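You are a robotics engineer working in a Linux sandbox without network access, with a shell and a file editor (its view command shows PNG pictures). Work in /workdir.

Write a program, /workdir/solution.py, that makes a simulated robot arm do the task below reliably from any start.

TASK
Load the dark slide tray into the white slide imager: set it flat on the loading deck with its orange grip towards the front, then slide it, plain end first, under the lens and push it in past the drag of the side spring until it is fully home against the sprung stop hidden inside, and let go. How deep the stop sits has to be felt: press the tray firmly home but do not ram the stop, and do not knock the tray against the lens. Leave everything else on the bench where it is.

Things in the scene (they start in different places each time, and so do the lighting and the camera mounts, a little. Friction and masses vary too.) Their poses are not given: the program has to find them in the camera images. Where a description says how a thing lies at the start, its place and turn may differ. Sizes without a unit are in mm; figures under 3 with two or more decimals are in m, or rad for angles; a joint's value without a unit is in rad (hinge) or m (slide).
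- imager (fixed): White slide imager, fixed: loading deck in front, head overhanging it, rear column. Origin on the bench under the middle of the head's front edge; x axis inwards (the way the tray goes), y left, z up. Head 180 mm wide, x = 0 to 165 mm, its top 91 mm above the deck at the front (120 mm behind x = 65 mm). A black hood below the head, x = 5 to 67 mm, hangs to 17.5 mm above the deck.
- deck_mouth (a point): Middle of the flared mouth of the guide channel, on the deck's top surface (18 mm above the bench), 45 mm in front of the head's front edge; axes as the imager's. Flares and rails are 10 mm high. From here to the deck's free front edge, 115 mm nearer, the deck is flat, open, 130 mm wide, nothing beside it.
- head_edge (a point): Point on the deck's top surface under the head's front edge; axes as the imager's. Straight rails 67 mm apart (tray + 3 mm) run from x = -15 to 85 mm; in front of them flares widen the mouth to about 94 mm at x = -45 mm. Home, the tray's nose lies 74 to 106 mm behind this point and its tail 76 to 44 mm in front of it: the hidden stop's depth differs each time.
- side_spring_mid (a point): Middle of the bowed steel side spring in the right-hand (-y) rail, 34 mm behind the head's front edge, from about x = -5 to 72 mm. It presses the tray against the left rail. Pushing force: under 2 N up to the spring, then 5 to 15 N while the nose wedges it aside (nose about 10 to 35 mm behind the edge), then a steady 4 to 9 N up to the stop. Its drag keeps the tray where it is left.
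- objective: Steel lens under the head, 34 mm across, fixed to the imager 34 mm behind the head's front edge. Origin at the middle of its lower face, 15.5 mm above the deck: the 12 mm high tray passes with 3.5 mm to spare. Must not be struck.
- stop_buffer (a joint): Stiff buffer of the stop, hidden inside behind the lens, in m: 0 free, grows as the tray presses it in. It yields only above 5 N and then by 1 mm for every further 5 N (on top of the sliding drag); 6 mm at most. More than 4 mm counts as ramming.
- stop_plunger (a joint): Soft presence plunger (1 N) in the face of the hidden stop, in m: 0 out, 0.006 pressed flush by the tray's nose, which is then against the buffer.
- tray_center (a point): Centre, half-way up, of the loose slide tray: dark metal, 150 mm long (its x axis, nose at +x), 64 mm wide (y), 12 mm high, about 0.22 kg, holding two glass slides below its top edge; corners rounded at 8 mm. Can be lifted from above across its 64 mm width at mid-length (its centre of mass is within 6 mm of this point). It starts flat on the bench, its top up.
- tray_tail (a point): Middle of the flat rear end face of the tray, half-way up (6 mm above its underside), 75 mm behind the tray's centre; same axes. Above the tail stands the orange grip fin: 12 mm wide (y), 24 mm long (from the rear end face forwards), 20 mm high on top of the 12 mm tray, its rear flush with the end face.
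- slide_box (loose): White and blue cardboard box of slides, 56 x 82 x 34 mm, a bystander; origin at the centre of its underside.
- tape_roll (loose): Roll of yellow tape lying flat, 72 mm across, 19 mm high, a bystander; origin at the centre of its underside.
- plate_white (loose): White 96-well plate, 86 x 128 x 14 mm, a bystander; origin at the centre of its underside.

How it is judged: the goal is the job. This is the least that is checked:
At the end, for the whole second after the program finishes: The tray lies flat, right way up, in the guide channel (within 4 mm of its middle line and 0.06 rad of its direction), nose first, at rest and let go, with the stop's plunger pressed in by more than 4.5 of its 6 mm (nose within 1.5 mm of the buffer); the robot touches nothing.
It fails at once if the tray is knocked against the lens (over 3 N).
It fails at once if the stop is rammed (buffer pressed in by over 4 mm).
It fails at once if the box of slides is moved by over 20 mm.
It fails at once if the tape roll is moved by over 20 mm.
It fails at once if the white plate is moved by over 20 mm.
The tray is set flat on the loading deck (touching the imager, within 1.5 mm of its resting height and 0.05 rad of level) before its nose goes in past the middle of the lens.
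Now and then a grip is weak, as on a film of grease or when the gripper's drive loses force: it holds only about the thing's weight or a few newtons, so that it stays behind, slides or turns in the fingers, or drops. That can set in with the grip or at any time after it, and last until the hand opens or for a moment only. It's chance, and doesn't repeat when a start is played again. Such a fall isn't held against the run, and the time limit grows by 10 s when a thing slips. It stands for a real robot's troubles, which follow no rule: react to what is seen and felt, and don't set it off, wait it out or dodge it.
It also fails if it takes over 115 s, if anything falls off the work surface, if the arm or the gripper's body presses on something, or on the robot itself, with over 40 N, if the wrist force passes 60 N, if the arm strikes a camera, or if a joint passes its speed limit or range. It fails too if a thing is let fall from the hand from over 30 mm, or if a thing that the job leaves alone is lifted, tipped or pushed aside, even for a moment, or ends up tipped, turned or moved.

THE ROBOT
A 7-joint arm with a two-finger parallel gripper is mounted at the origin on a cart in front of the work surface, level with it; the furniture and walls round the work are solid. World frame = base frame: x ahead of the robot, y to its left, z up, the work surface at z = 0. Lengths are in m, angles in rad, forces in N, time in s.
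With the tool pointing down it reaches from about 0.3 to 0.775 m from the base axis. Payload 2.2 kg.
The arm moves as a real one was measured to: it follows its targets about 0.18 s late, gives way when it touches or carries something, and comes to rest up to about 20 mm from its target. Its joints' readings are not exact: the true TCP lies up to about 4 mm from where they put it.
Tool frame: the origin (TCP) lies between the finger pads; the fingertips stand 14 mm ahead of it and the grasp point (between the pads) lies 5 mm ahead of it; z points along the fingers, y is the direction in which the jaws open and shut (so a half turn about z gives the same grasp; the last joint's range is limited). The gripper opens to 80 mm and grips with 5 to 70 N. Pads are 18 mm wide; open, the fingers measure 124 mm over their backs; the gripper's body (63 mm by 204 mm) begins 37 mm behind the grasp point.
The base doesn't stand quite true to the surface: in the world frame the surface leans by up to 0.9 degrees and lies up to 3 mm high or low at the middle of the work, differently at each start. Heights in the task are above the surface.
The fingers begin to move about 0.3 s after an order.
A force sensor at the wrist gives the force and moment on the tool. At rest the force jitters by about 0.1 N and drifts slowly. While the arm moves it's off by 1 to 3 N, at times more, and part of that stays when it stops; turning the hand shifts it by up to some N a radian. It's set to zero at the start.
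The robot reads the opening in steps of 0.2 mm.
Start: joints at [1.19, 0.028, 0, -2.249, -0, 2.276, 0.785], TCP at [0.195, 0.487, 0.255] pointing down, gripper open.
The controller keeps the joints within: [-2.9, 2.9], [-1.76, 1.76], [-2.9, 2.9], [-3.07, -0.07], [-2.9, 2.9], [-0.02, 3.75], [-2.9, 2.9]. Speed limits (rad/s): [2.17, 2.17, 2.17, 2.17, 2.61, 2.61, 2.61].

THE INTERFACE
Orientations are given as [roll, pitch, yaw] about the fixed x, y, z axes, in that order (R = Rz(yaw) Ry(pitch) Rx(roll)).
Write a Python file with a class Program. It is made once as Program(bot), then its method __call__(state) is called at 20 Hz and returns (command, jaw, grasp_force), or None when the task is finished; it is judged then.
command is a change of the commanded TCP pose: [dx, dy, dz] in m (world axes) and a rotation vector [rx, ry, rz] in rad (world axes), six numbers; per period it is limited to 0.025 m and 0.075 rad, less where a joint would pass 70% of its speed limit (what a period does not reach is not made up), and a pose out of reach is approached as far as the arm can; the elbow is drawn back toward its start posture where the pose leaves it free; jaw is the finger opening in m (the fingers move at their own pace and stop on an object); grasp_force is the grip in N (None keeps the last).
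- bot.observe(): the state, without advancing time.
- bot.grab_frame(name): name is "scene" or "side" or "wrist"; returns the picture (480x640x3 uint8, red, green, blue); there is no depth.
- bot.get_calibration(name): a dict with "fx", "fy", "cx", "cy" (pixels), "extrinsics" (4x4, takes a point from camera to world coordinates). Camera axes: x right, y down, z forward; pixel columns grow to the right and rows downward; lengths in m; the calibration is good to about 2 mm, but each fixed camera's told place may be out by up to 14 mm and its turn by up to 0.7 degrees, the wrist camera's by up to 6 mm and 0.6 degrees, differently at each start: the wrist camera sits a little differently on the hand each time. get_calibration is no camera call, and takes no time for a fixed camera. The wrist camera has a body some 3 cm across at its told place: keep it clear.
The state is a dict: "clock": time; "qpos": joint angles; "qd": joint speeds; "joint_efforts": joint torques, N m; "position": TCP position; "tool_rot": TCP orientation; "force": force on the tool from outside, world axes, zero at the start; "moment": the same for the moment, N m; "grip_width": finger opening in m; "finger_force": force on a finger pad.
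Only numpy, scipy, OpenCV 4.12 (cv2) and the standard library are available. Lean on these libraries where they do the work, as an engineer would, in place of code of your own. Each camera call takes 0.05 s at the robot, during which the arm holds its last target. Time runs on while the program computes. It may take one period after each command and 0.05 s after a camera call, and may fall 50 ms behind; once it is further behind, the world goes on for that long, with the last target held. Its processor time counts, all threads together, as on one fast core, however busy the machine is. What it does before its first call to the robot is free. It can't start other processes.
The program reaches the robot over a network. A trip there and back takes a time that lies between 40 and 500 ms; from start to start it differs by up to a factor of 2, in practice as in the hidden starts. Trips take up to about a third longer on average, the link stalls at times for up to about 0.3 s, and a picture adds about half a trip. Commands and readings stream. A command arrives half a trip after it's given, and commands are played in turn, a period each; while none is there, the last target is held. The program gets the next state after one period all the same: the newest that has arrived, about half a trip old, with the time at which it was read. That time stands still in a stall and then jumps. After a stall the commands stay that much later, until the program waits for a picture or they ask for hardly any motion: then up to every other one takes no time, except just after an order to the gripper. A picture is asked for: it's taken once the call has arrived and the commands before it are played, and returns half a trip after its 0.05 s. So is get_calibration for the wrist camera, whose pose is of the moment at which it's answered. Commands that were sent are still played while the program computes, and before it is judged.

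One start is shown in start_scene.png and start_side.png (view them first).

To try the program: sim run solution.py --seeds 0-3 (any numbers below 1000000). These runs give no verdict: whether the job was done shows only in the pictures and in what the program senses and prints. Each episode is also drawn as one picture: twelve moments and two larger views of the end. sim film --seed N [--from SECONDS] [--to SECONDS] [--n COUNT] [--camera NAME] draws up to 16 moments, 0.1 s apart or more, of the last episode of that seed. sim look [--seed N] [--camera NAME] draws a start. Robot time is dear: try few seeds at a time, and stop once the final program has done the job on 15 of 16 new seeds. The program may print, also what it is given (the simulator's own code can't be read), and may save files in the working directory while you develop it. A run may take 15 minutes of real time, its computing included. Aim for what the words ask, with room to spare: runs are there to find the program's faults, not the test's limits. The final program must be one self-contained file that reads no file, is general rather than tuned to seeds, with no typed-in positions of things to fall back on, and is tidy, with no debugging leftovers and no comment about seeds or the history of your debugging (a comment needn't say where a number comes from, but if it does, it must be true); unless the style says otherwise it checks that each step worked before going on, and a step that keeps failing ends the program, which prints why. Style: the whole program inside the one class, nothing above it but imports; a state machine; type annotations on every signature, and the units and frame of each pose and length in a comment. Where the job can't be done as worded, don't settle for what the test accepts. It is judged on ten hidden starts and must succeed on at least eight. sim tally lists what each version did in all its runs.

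```bash
cd /workdir; ls -la; sim --help; nproc; python -V
```

View /workdir/start_scene.png

View /workdir/start_side.png

```text
total 984
drwxr-xr-x  3 agent agent   4096 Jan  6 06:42 .
drwxr-xr-x 23 root  root    4096 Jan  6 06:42 ..
drwxr-xr-x  2 agent agent   4096 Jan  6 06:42 pics
-rw-r--r--  1 agent agent 538542 Jan  1  1970 start_scene.png
-rw-r--r--  1 agent agent 452657 Jan  1  1970 start_side.png
usage: sim [-h] {run,look,film,tally} ...

positional arguments:
  {run,look,film,tally}

options:
  -h, --help            show this help message and exit
4
Python 3.13.15
```

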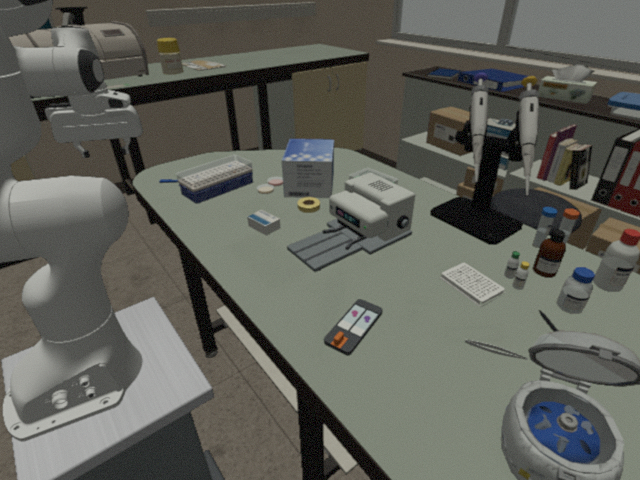

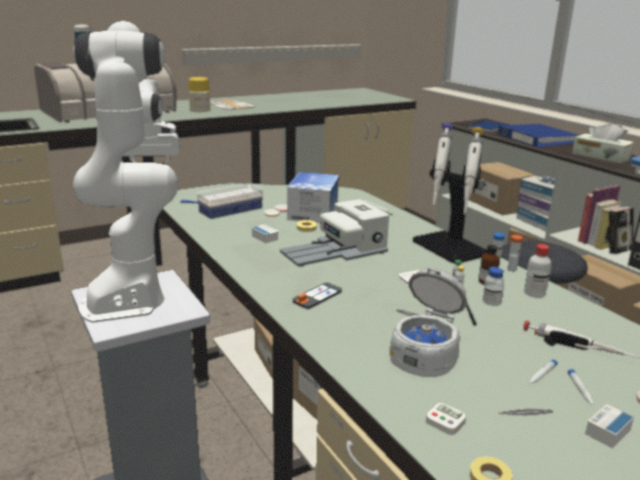

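```bash
cd /workdir; for c in run look film tally; do sim $c --help; done; ls pics; for s in 0 1 2 3 4 5; do sim look --seed $s --camera scene; done; sim look --seed 0 --camera wrist; ls pics; pip list 2>/dev/null
```

```text
usage: sim run [-h] [--seeds SEEDS] [--film] program

positional arguments:
  program

options:
  -h, --help     show this help message and exit
  --seeds SEEDS
  --film
usage: sim look [-h] [--seed SEED] [--camera CAMERA]

options:
  -h, --help       show this help message and exit
  --seed SEED
  --camera CAMERA
usage: sim film [-h] [--seed SEED] [--from START] [--to STOP] [--n N]
                [--camera CAMERA]

options:
  -h, --help       show this help message and exit
  --seed SEED
  --from START
  --to STOP
  --n N
  --camera CAMERA
usage: sim tally [-h] [program]

positional arguments:
  program

options:
  -h, --help  show this help message and exit
picture: /workdir/pics/look_1.png
picture: /workdir/pics/look_2.png
picture: /workdir/pics/look_3.png
picture: /workdir/pics/look_4.png
picture: /workdir/pics/look_5.png
picture: /workdir/pics/look_6.png
picture: /workdir/pics/look_7.png
look_1.png
look_2.png
look_3.png
look_4.png
look_5.png
look_6.png
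look_7.png
```

```bash
cd /workdir; python -c "
import cv2,numpy as np
I=[cv2.imread(f'pics/look_{i}.png') for i in range(1,8)]
print([i.shape for i in I])
cv2.imwrite('m.png',np.vstack([np.hstack(I[0:3]),np.hstack(I[3:6])]))
"
```

View /workdir/m.png

View /workdir/pics/look_7.png

```text
[(480, 640, 3), (480, 640, 3), (480, 640, 3), (480, 640, 3), (480, 640, 3), (480, 640, 3), (480, 640, 3)]
```

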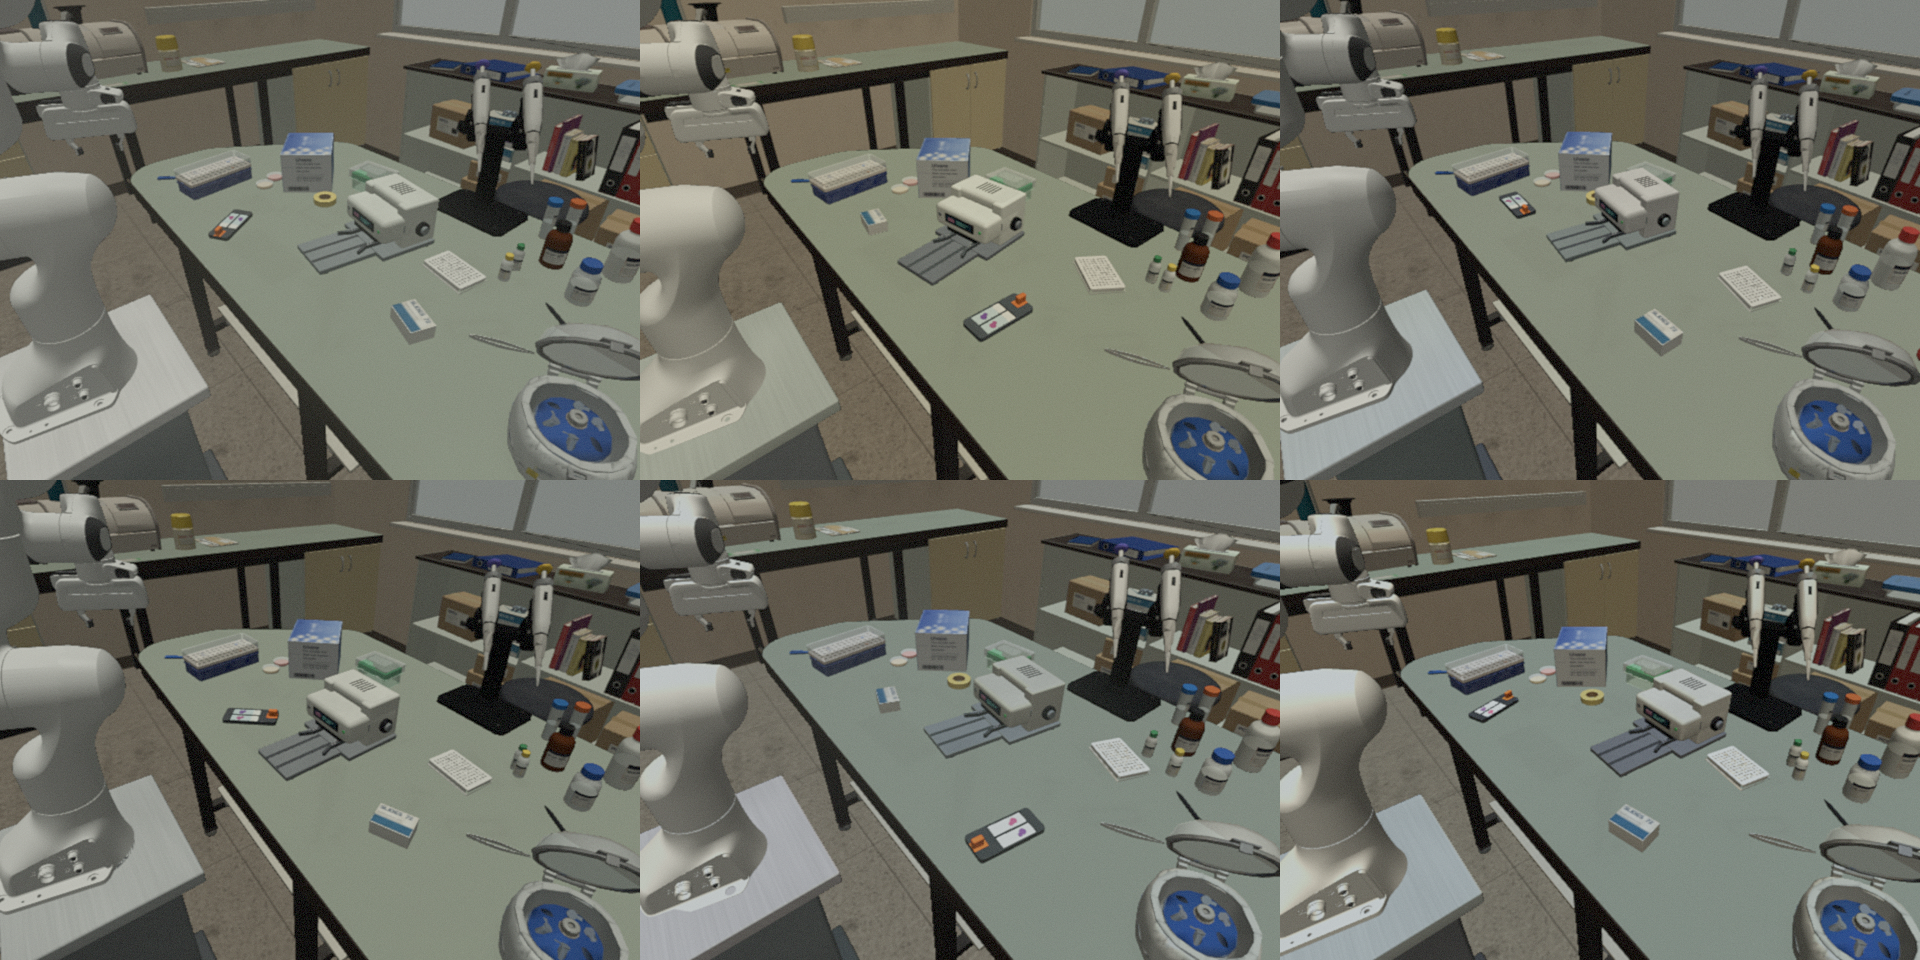

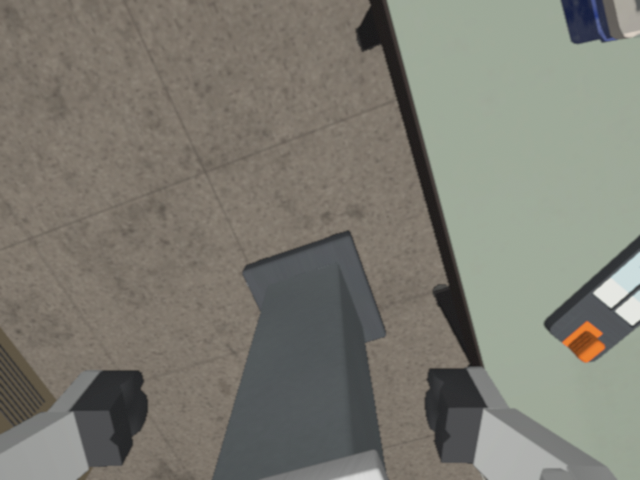

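```bash
cd /workdir; mkdir -p d; cat > ex1.py <<'E'
import numpy as np, cv2, pickle, time, os
from scipy.spatial.transform import Rotation as Ro
class Program:
    def __init__(s,bot):
        s.bot=bot; s.g=s.run(); s.log=[]; s.shots=[]; s.jaw=.08
    def __call__(s,st):
        s.st=st
        try: c=next(s.g)
        except StopIteration:
            pickle.dump((s.log,s.shots),open(f'd/ex1_{int(time.time()*1000)%100000000}.pkl','wb')); return None
        s.log.append((dict(st),s.p.copy(),s.R.as_rotvec()))
        return c,s.jaw,20
    def move(s,p,R,T):
        n=int(T*20); p0=s.p.copy(); R0=s.R; rv=(R*R0.inv()).as_rotvec(); last=0
        for i in range(1,n+1):
            u=i/n; u=u*u*(3-2*u); d=u-last; last=u
            s.p=s.p+d*(p-p0); s.R=Ro.from_rotvec(d*rv)*s.R
            yield np.r_[d*(p-p0),d*rv]
    def wait(s,T):
        for i in range(int(T*20)): yield np.zeros(6)
    def shot(s,n):
        t0=s.bot.observe()['clock']
        im=s.bot.grab_frame(n); t1=s.bot.observe()['clock']; c=s.bot.get_calibration(n); st=s.bot.observe()
        s.shots.append((n,im,c,dict(st))); print(n,t0,t1,st['clock'])
        return c
    def run(s):
        s.p=np.array(s.st['position']); print(s.st)
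        s.R=Ro.from_euler('xyz',s.st['tool_rot'])
        for n in ('scene','side','wrist'):
            c=s.shot(n); print(c)
        T=np.eye(4);T[:3,:3]=s.R.as_matrix();T[:3,3]=s.p
        print(np.round(np.linalg.inv(T)@np.array(c['extrinsics']),4))
        for p,y,T in (([.42,.25,.3],0,3),([.42,0,.3],0,2),([.42,-.25,.3],0,2),([.42,0,.2],0,2)):
            yield from s.move(np.array(p),Ro.from_euler('xyz',[np.pi,0,y]),T)
            yield from s.wait(1.2)
            s.shot('wrist'); print(s.p,s.st['position'],s.st['tool_rot'],s.st['force'])
E
sim run ex1.py --seeds 0-1
```

```text
seed 0: ran (20.46 s)
  peaks (forces smoothed over 0.04 s; joint_speed as a share of its limit): {'wrist_N': 1.02, 'joint_speed': 0.16}
  printed:
    {'clock': 0.0, 'qpos': array([ 1.18989795e+00,  3.23598911e-02,  1.04214882e-04, -2.24932587e+00,
           -1.37127108e-07,  2.27661155e+00,  7.85404031e-01]), 'qd': array([-2.43893045e-03, -1.48110643e-03, -1.88996435e-03, -3.04775883e-04,
            1.19842910e-03,  3.86601738e-03,  5.70193418e-05]), 'joint_efforts': array([-1.02162871e-01, -3.01439761e+01, -6.68195210e-02,  2.13847843e+01,
            4.73399444e-01,  2.43289956e+00,  2.91776908e-02]), 'position': array([0.19491816, 0.48688964, 0.25207537]), 'tool_rot': array([-3.14158942,  0.00507421,  1.18999519]), 'force': array([0., 0., 0.]), 'moment': array([-0.00243106, -0.0015725 , -0.00365671]), 'finger_force': 0.0, 'grip_width': 0.08058499999999999}
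    scene 0.0 0.3583 0.3583
    {'fx': 400.84324833335114, 'fy': 400.84324833335114, 'cx': 325.6665646260214, 'cy': 240.4663322920364, 'extrinsics': array([[ 0.78387066, -0.3670079 ,  0.50085126,  0.04842413],
           [-0.61970082, -0.41179911,  0.66812603, -0.66075229],
           [-0.03895743, -0.83410233, -0.55023234,  0.61140961],
           [ 0.        ,  0.        ,  0.        ,  1.        ]])}
    side 0.3583 0.875 0.875
    {'fx': 611.2937201695452, 'fy': 611.2937201695452, 'cx': 314.8339604952202, 'cy': 242.84782110029923, 'extrinsics': array([[ 0.85837571, -0.22145521,  0.46276207, -0.34401399],
           [-0.51197186, -0.31210075,  0.80029866, -1.53568708],
           [-0.03280191, -0.92387808, -0.38127854,  0.79143516],
           [ 0.        ,  0.        ,  0.        ,  1.        ]])}
    wrist 0.875 1.3833 1.7083
    {'fx': 389.8100832268768, 'fy': 389.8100832268768, 'cx': 320.84756502706057, 'cy': 239.55025657577244, 'extrinsics': array([[ 9.28354564e-01, -3.47891414e-01, -1.30879213e-01,
             2.34156944e-01],
           [-3.71695627e-01, -8.69284540e-01, -3.25863083e-01,
             5.52402991e-01],
           [-4.06308307e-04,  3.51163711e-01, -9.36313987e-01,
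             3.30876812e-01],
           [ 0.00000000e+00,  0.00000000e+00,  0.00000000e+00,
             1.00000000e+00]])}
    [[-0.000e+00 -9.381e-01 -3.464e-01  7.500e-02]
     [ 1.000e+00  1.000e-04 -4.000e-04  1.210e-02]
     [ 4.000e-04 -3.464e-01  9.381e-01 -7.920e-02]
     [ 0.000e+00  0.000e+00  0.000e+00  1.000e+00]]
    wrist 5.9083 6.4417 6.75
    [0.42 0.25 0.3 ] [0.4190365  0.2510552  0.29332599] [-3.1296454  -0.00905992  0.01703814] [ 4.56538993 -4.51822504 -0.09059223]
    wrist 9.9583 10.525 10.85
    [4.20000000e-01 2.52619106e-17 3.00000000e-01] [0.42652094 0.00128522 0.29582779] [ 3.12909292 -0.00708546 -0.01486162] [ 4.57729199 -4.97480477  0.1037485 ]
    wrist 14.05 14.6 14.9083
    [ 0.42 -0.25  0.3 ] [ 0.41494027 -0.24582837  0.2980507 ] [ 3.12774991 -0.00517813 -0.01339684] [ 4.26791944e+00 -4.50082269e+00 -1.71846826e-03]
    wrist 18.1083 18.7 19.0083
    [ 4.2000000e-01 -2.8460307e-17  2.0000000e-01] [ 0.418169   -0.00130547  0.20225311] [3.13483655 0.00381058 0.0207494 ] [ 4.50375253 -4.77007003 -0.21483237]
seed 1: ran (21.22 s)
  peaks (forces smoothed over 0.04 s; joint_speed as a share of its limit): {'wrist_N': 0.57, 'joint_speed': 0.16}
  printed:
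    {'clock': 0.0, 'qpos': array([ 1.18990026e+00,  3.23615142e-02,  1.00508836e-04, -2.24932625e+00,
            7.27001291e-07,  2.27661816e+00,  7.85399084e-01]), 'qd': array([-0.0020895 , -0.00066102,  0.00246594,  0.00229913,  0.00145781,
            0.00140491,  0.00093639]), 'joint_efforts': array([-3.46800638e-01, -2.98486601e+01, -3.01733534e-01,  2.15241128e+01,
            4.84865773e-01,  2.45777825e+00,  2.88150252e-02]), 'position': array([0.19491918, 0.4868904 , 0.25207493]), 'tool_rot': array([-3.14158886,  0.0050696 ,  1.18999818]), 'force': array([0., 0., 0.]), 'moment': array([ 0.00360847, -0.00825602,  0.00244263]), 'finger_force': 0.0, 'grip_width': 0.08058499999999999}
    scene 0.0 0.3917 0.3917
    {'fx': 400.84324833335114, 'fy': 400.84324833335114, 'cx': 325.6665646260214, 'cy': 240.4663322920364, 'extrinsics': array([[ 0.78829541, -0.35236838,  0.50440744,  0.07550392],
           [-0.6151507 , -0.43346081,  0.65856005, -0.63440033],
           [-0.01341488, -0.82942646, -0.55845482,  0.61585553],
           [ 0.        ,  0.        ,  0.        ,  1.        ]])}
    side 0.3917 1.0 1.0
    {'fx': 611.2937201695452, 'fy': 611.2937201695452, 'cx': 314.8339604952202, 'cy': 242.84782110029923, 'extrinsics': array([[ 0.86081476, -0.22979761,  0.4540826 , -0.31607557],
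           [-0.50844316, -0.34977886,  0.78685469, -1.52418263],
           [-0.02198884, -0.90821132, -0.41793383,  0.83784806],
           [ 0.        ,  0.        ,  0.        ,  1.        ]])}
    wrist 1.0 1.5833 1.9667
    {'fx': 389.8100832268768, 'fy': 389.8100832268768, 'cx': 320.84756502706057, 'cy': 239.55025657577244, 'extrinsics': array([[ 9.28354470e-01, -3.47891908e-01, -1.30878565e-01,
             2.34160448e-01],
           [-3.71695861e-01, -8.69285262e-01, -3.25860891e-01,
             5.52402091e-01],
           [-4.06440592e-04,  3.51161435e-01, -9.36314841e-01,
             3.30880457e-01],
           [ 0.00000000e+00,  0.00000000e+00,  0.00000000e+00,
             1.00000000e+00]])}
    [[-0.000e+00 -9.381e-01 -3.464e-01  7.500e-02]
     [ 1.000e+00  1.000e-04 -4.000e-04  1.210e-02]
     [ 4.000e-04 -3.464e-01  9.381e-01 -7.920e-02]
     [ 0.000e+00  0.000e+00  0.000e+00  1.000e+00]]
    wrist 6.1667 6.775 7.1583
    [0.42 0.25 0.3 ] [0.41900796 0.25110641 0.2932998 ] [-3.12931531 -0.00882744  0.01711997] [-4.65864252e+00 -1.82921431e-01 -2.02132874e-03]
    wrist 10.35 10.9833 11.35
    [4.20000000e-01 1.82145965e-17 3.00000000e-01] [0.4265693  0.00143831 0.29580257] [ 3.13007116 -0.0070078  -0.01517315] [-4.410421   -0.1292288   0.16759859]
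    wrist 14.55 15.1667 15.5333
    [ 0.42 -0.25  0.3 ] [ 0.41496542 -0.2458046   0.29806443] [ 3.1277976  -0.00527977 -0.01337034] [-4.63905864  0.25797567 -0.15888814]
    wrist 18.7333 19.3583 19.7417
    [ 4.2000000e-01 -2.8460307e-17  2.0000000e-01] [ 0.41817015 -0.00131073  0.20224254] [3.13476623 0.00384651 0.02077527] [-4.29209932 -0.56441037  0.11618126]
seed 0 drawn, picture: /workdir/pics/film_2_0.png
seed 1 drawn, picture: /workdir/pics/film_2_1.png
2 run
```

```bash
cd /workdir; ls d; python -c "
import cv2,numpy as np,pickle,glob
rows=[]
for f in sorted(glob.glob('d/ex1*')):
    L,S=pickle.load(open(f,'rb'))
    I=[s[1][...,::-1] for s in S[3:]]
    rows.append(np.vstack([np.hstack(I[:2]),np.hstack(I[2:])]))
cv2.imwrite('m.png',rows[0]);cv2.imwrite('m2.png',rows[1])
"; python -c "import matplotlib"
```

View /workdir/m.png

View /workdir/m2.png

```text
ex1_17882284.pkl
ex1_17883596.pkl
Traceback (most recent call last):
  File "<string>", line 1, in <module>
    import matplotlib
ModuleNotFoundError: No module named 'matplotlib'
```

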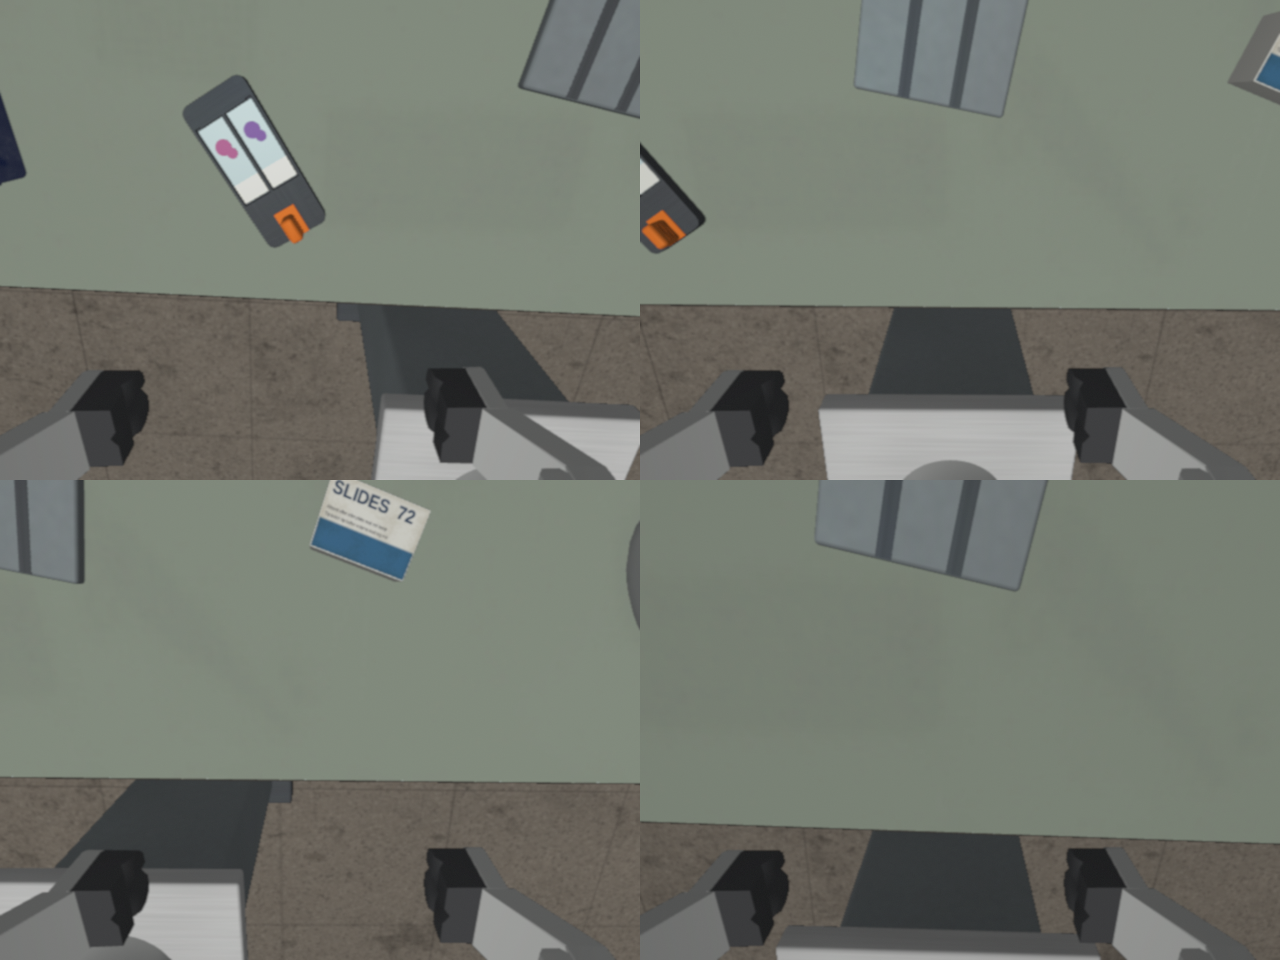

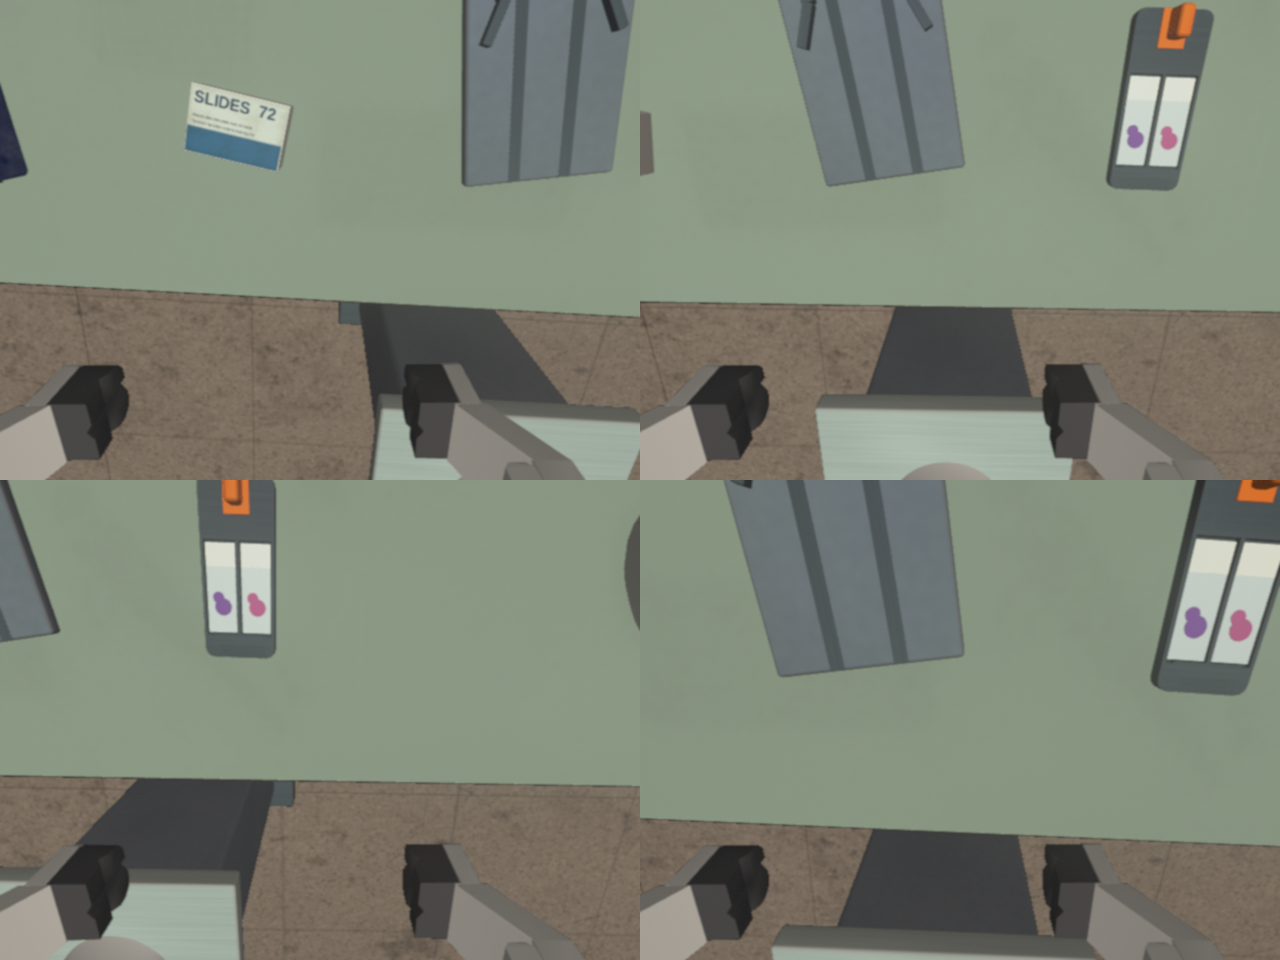

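```bash
cd /workdir; python -c "
import numpy as np,pickle,glob
from scipy.spatial.transform import Rotation as Ro
np.set_printoptions(precision=1,suppress=True,linewidth=200)
L,S=pickle.load(open(sorted(glob.glob('d/ex1*'))[0],'rb'))
for st,p,rv in L[::4]:
    e=(Ro.from_euler('xyz',st['tool_rot'])*Ro.from_rotvec(rv).inv()).as_rotvec()
    print('%.2f'%st['clock'],p*1e3,st['position']*1e3,e*1e3,st['force'],st['moment'])
"
```

```text
0.00 [195.1 486.7 252.1] [194.9 486.9 252.1] [-0.  0.  1.] [0. 0. 0.] [-0. -0. -0.]
1.91 [199.3 482.2 253. ] [194.9 486.9 252.1] [-0.1  0.1 23.4] [ 0.1 -0.1 -0.1] [ 0. -0.  0.]
2.11 [208.6 472.5 255. ] [194.9 486.9 252.1] [-0.2  0.3 72.3] [-0.  -0.  -0.1] [-0.  0.  0.]
2.30 [222.  458.3 257.8] [195.1 486.8 252.1] [ -0.4   0.5 143. ] [-0.3  0.3 -0. ] [0. 0. 0.]
2.51 [238.9 440.6 261.4] [200.5 484.1 251.5] [ -1.9   1.2 216.2] [-0.7 -0.2 -0.7] [0. 0. 0.]
2.70 [258.3 420.1 265.6] [212.3 476.7 250. ] [ -5.6   3.3 270.9] [-0.1  0.7 -1. ] [0. 0. 0.]
2.90 [279.6 397.8 270.1] [228.3 463.3 251.7] [ -5.6   3.9 309.4] [ 1.  -0.3  0. ] [ 0. -0.  0.]
3.11 [301.8 374.4 274.8] [247.3 444.7 256.1] [ -1.1   2.8 331.1] [ 1.8  0.6 -0.4] [-0. -0. -0.]
3.31 [324.3 350.7 279.6] [267.8 424.  260.6] [  4.5   1.6 344.1] [ 2.3 -1.3 -0.4] [-0.  -0.1  0. ]
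3.50 [346.1 327.7 284.3] [288.7 402.4 264.8] [  9.5   1.4 349.9] [ 2.7 -0.4 -0.8] [-0.  -0.1 -0. ]
3.70 [366.6 306.2 288.6] [311.3 378.4 269.6] [ 10.8   1.6 339.8] [ 2.8 -1.8  0.1] [-0.1 -0.1 -0. ]
3.89 [384.8 287.  292.5] [332.9 355.2 274.4] [ 10.7   0.6 323.2] [ 3.7 -1.8 -0.7] [-0.1 -0.1 -0. ]
4.11 [400.1 271.  295.8] [356.1 329.6 279.1] [ 10.9  -0.5 280.3] [ 4.3 -2.8  0.3] [-0.1 -0.2 -0. ]
4.31 [411.5 258.9 298.2] [374.6 307.  282.2] [ 11.8  -1.4 235.3] [ 4.2 -3.  -0.6] [-0.1 -0.2 -0. ]
4.51 [418.4 251.7 299.7] [389.8 286.8 284.3] [ 13.3  -2.2 178.7] [ 4.5 -3.7 -0.5] [-0.2 -0.2 -0. ]
4.71 [420. 250. 300.] [402.7 271.  287.2] [ 14.5  -3.2 111.1] [ 4.4 -4.5  0.3] [-0.2 -0.2 -0.1]
4.91 [420. 250. 300.] [412.3 259.7 290.6] [15.4 -4.8 55.9] [ 5.  -4.4 -0.1] [-0.2 -0.2 -0.1]
5.10 [420. 250. 300.] [417.6 253.1 292.6] [15.9 -5.9 26.1] [ 4.2 -4.5 -0.4] [-0.2 -0.2 -0.1]
5.31 [420. 250. 300.] [419.1 251.  293. ] [15.7 -6.4 17.7] [ 4.5 -4.7 -0.2] [-0.2 -0.2 -0.1]
5.50 [420. 250. 300.] [418.9 251.3 293.1] [14.5 -7.2 17.5] [ 4.3 -4.6 -0.1] [-0.2 -0.2 -0.1]
5.71 [420. 250. 300.] [418.9 251.3 293.2] [13.2 -8.1 17.5] [ 4.6 -4.7  0. ] [-0.2 -0.2 -0.1]
5.91 [420.  249.5 300. ] [419.  251.1 293.3] [12.  -9.  17.1] [ 4.6 -4.5 -0.1] [-0.2 -0.2 -0.1]
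6.96 [420.  239.3 300. ] [419.2 250.8 293.5] [  9.4 -10.8  16.8] [ 4.6 -4.4 -0.2] [-0.2 -0.2 -0. ]
7.16 [420.  217.7 300. ] [419.2 250.8 293.5] [  9.4 -10.8  16.8] [ 4.6 -4.3 -0.1] [-0.2 -0.1 -0.1]
7.36 [420.  187.9 300. ] [419.9 249.  293.4] [ 8.4 -9.9 12.8] [ 4.6 -4.2 -0.1] [-0.1 -0.1 -0.1]
7.55 [420.  152.9 300. ] [423.8 240.  293.2] [ 5.9 -5.7 -6.8] [ 5.2 -3.9 -0.3] [-0.1 -0.2 -0.1]
7.75 [420.  115.6 300. ] [427.4 220.5 293.3] [  3.1  -2.9 -17.8] [ 4.3 -3.9  0.1] [-0.1 -0.2 -0.1]
7.95 [420.   79.1 300. ] [429.1 188.5 293.8] [  1.1  -2.3 -19.9] [ 4.2 -4.2  0.3] [-0.1 -0.2 -0. ]
8.16 [420.   46.3 300. ] [429.5 149.2 294.6] [  0.9  -2.6 -20.9] [ 4.1 -4.8 -0.2] [-0.2 -0.2 -0.1]
8.35 [420.   20.3 300. ] [429.3 112.3 295. ] [  1.1  -3.1 -21.2] [ 4.  -5.7  0.3] [-0.2 -0.2 -0.1]
8.56 [420.   4. 300.] [428.8  74.3 295.2] [  1.7  -3.8 -21.4] [ 4.5 -5.2 -0.1] [-0.2 -0.2 -0. ]
8.75 [420.   0. 300.] [428.2  43.9 295.3] [  2.8  -4.6 -21.5] [ 5.5 -4.6  0. ] [-0.2 -0.2 -0.1]
8.95 [420.   0. 300.] [427.7  20.  295.4] [  4.1  -5.3 -21.7] [ 3.5 -5.7 -0.3] [-0.2 -0.1 -0. ]
9.16 [420.   0. 300.] [427.4   6.1 295.3] [  4.6  -5.4 -21.6] [ 4.9 -4.8  0.1] [-0.2 -0.1 -0.1]
9.36 [420.   0. 300.] [427.2   2.5 295.2] [  2.6  -5.3 -20.6] [ 4.8 -4.5  0.1] [-0.2 -0.2 -0.1]
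9.55 [420.   0. 300.] [426.9   2.6 295.4] [ -2.9  -5.9 -18.1] [ 4.8 -4.6 -0.1] [-0.1 -0.1 -0.1]
9.75 [420.   0. 300.] [426.7   2.  295.7] [ -8.4  -6.6 -16.2] [ 4.6 -5.  -0.1] [-0.2 -0.1 -0.1]
9.96 [420.   -0.5 300. ] [426.5   1.3 295.8] [-12.6  -7.  -14.9] [ 4.6 -5.   0.1] [-0.1 -0.1 -0. ]
11.06 [420.  -10.7 300. ] [426.    0.8 296.3] [-16.7  -7.5 -13.2] [ 4.8 -4.8  0.2] [-0.1 -0.1 -0.1]
11.25 [420.  -32.3 300. ] [426.    0.8 296.3] [-16.7  -7.5 -13.2] [ 4.7 -4.7  0.1] [-0.1 -0.2 -0. ]
11.43 [420.  -62.1 300. ] [425.9  -1.  296.3] [-16.9  -7.4 -12.7] [ 4.8 -4.3 -0.5] [-0.1 -0.1 -0.1]
11.66 [420.  -97.1 300. ] [425.7 -14.4 296.3] [-17.3  -6.9 -12.1] [ 4.8 -4.6  0.4] [-0.1 -0.1 -0.1]
11.86 [ 420.  -134.4  300. ] [424.3 -37.2 296.1] [-14.5  -5.6 -12.8] [ 4.1 -4.8  0.1] [-0.1 -0.2 -0.1]
12.05 [ 420.  -170.9  300. ] [420.6 -66.6 295.3] [ -6.2  -4.2 -14.7] [ 4.7 -4.2 -0.9] [-0.1 -0.2 -0.1]
12.25 [ 420.  -203.7  300. ] [ 415.7 -100.6  296.5] [  3.   -8.4 -16.3] [ 4.4 -3.6 -0. ] [-0.1 -0.1 -0.1]
12.45 [ 420.  -229.7  300. ] [ 413.3 -136.4  299. ] [  6.8 -15.1 -17. ] [ 3.5 -4.4  0.8] [-0.2 -0.1 -0.1]
12.63 [ 420. -246.  300.] [ 412.7 -169.1  299.3] [  4.2 -14.8 -16.3] [ 4.  -4.3  0.5] [-0.2 -0.1 -0. ]
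12.83 [ 420. -250.  300.] [ 412.7 -201.4  298.8] [ -3.3 -11.  -14.5] [ 4.1 -4.9  0.5] [-0.2 -0.1 -0.1]
13.06 [ 420. -250.  300.] [ 413.1 -229.3  298.4] [-11.6  -6.8 -12.8] [ 4.9 -4.8  0.4] [-0.2 -0.1 -0.1]
13.26 [ 420. -250.  300.] [ 413.8 -243.3  297.8] [-12.4  -5.6 -13.5] [ 4.5 -5.  -0.2] [-0.2 -0.1 -0.1]
13.46 [ 420. -250.  300.] [ 414.4 -246.6  297.4] [-12.4  -4.8 -14.1] [ 4.1 -4.5  0.1] [-0.1 -0.1 -0.1]
13.65 [ 420. -250.  300.] [ 415.  -245.8  297.7] [-13.2  -5.1 -13.4] [ 4.3 -4.7 -0.1] [-0.1 -0.1 -0.1]
13.85 [ 420. -250.  300.] [ 415.1 -245.7  298. ] [-13.7  -5.3 -13.3] [ 4.4 -4.7  0. ] [-0.1 -0.1 -0.1]
14.05 [ 420.  -249.5  299.8] [ 414.9 -245.8  298.1] [-13.9  -5.1 -13.4] [ 4.3 -4.5 -0. ] [-0.1 -0.1 -0. ]
15.10 [ 420.  -239.3  295.7] [ 414.9 -245.7  298. ] [-14.6  -4.2 -13.3] [ 4.5 -4.6 -0. ] [-0.1 -0.1 -0. ]
15.30 [ 420.  -217.7  287.1] [ 414.9 -245.7  298. ] [-14.6  -4.2 -13.3] [ 4.4 -4.7 -0. ] [-0.1 -0.1 -0.1]
15.51 [ 420.  -187.9  275.2] [ 415.8 -244.2  297.9] [-14.1  -4.1 -11.5] [ 4.1 -5.1  0. ] [-0.2 -0.1 -0.1]
15.71 [ 420.  -152.9  261.2] [ 419.2 -233.9  295. ] [-9.2  0.4  4.9] [ 5.3 -4.7  1.1] [-0.1 -0.1 -0.1]
15.90 [ 420.  -115.6  246.3] [ 421.6 -214.5  284.6] [-3.1 10.2 18.5] [ 4.9 -4.6 -0. ] [-0.2 -0.1 -0.1]
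16.11 [420.  -79.1 231.6] [ 424.3 -184.8  268. ] [-2.2 16.4 19.5] [ 4.8 -4.9  0.5] [-0.2 -0.2 -0.1]
16.31 [420.  -46.3 218.5] [ 425.5 -148.1  252.8] [-2.  17.4 20.5] [ 4.6 -5.3 -0. ] [-0.2 -0.2 -0. ]
16.51 [420.  -20.3 208.1] [ 425.3 -109.3  238.5] [-2.6 15.8 21.4] [ 5.  -3.9  0.3] [-0.1 -0.2 -0. ]
16.69 [420.   -4.  201.6] [424.1 -75.8 226.1] [-3.7 14.  22.1] [ 3.7 -3.1 -0.5] [-0.  -0.2 -0.1]
16.90 [420.  -0. 200.] [422.1 -50.5 217.4] [-5.1 11.2 21.7] [ 5.6 -4.9 -0.1] [-0.2 -0.2 -0.1]
17.11 [420.  -0. 200.] [419.8 -24.4 210.2] [-7.4  5.8 21.4] [ 4.6 -4.   0.9] [-0.1 -0.2 -0.1]
17.30 [420.  -0. 200.] [418.3  -7.2 205. ] [-9.3  3.3 22.5] [ 4.1 -3.9 -0.3] [-0.1 -0.1 -0.1]
17.49 [420.  -0. 200.] [418.1  -2.2 202.4] [-9.   3.9 22.2] [ 4.5 -4.9 -0.4] [-0.1 -0.1 -0.1]
17.71 [420.  -0. 200.] [418.1  -2.  202.1] [-8.9  4.1 21.7] [ 4.2 -5.1 -0.4] [-0.2 -0.1 -0.1]
17.90 [420.  -0. 200.] [418.1  -1.5 202.2] [-8.1  3.9 21.3] [ 4.4 -4.7 -0.4] [-0.1 -0.1 -0. ]
```

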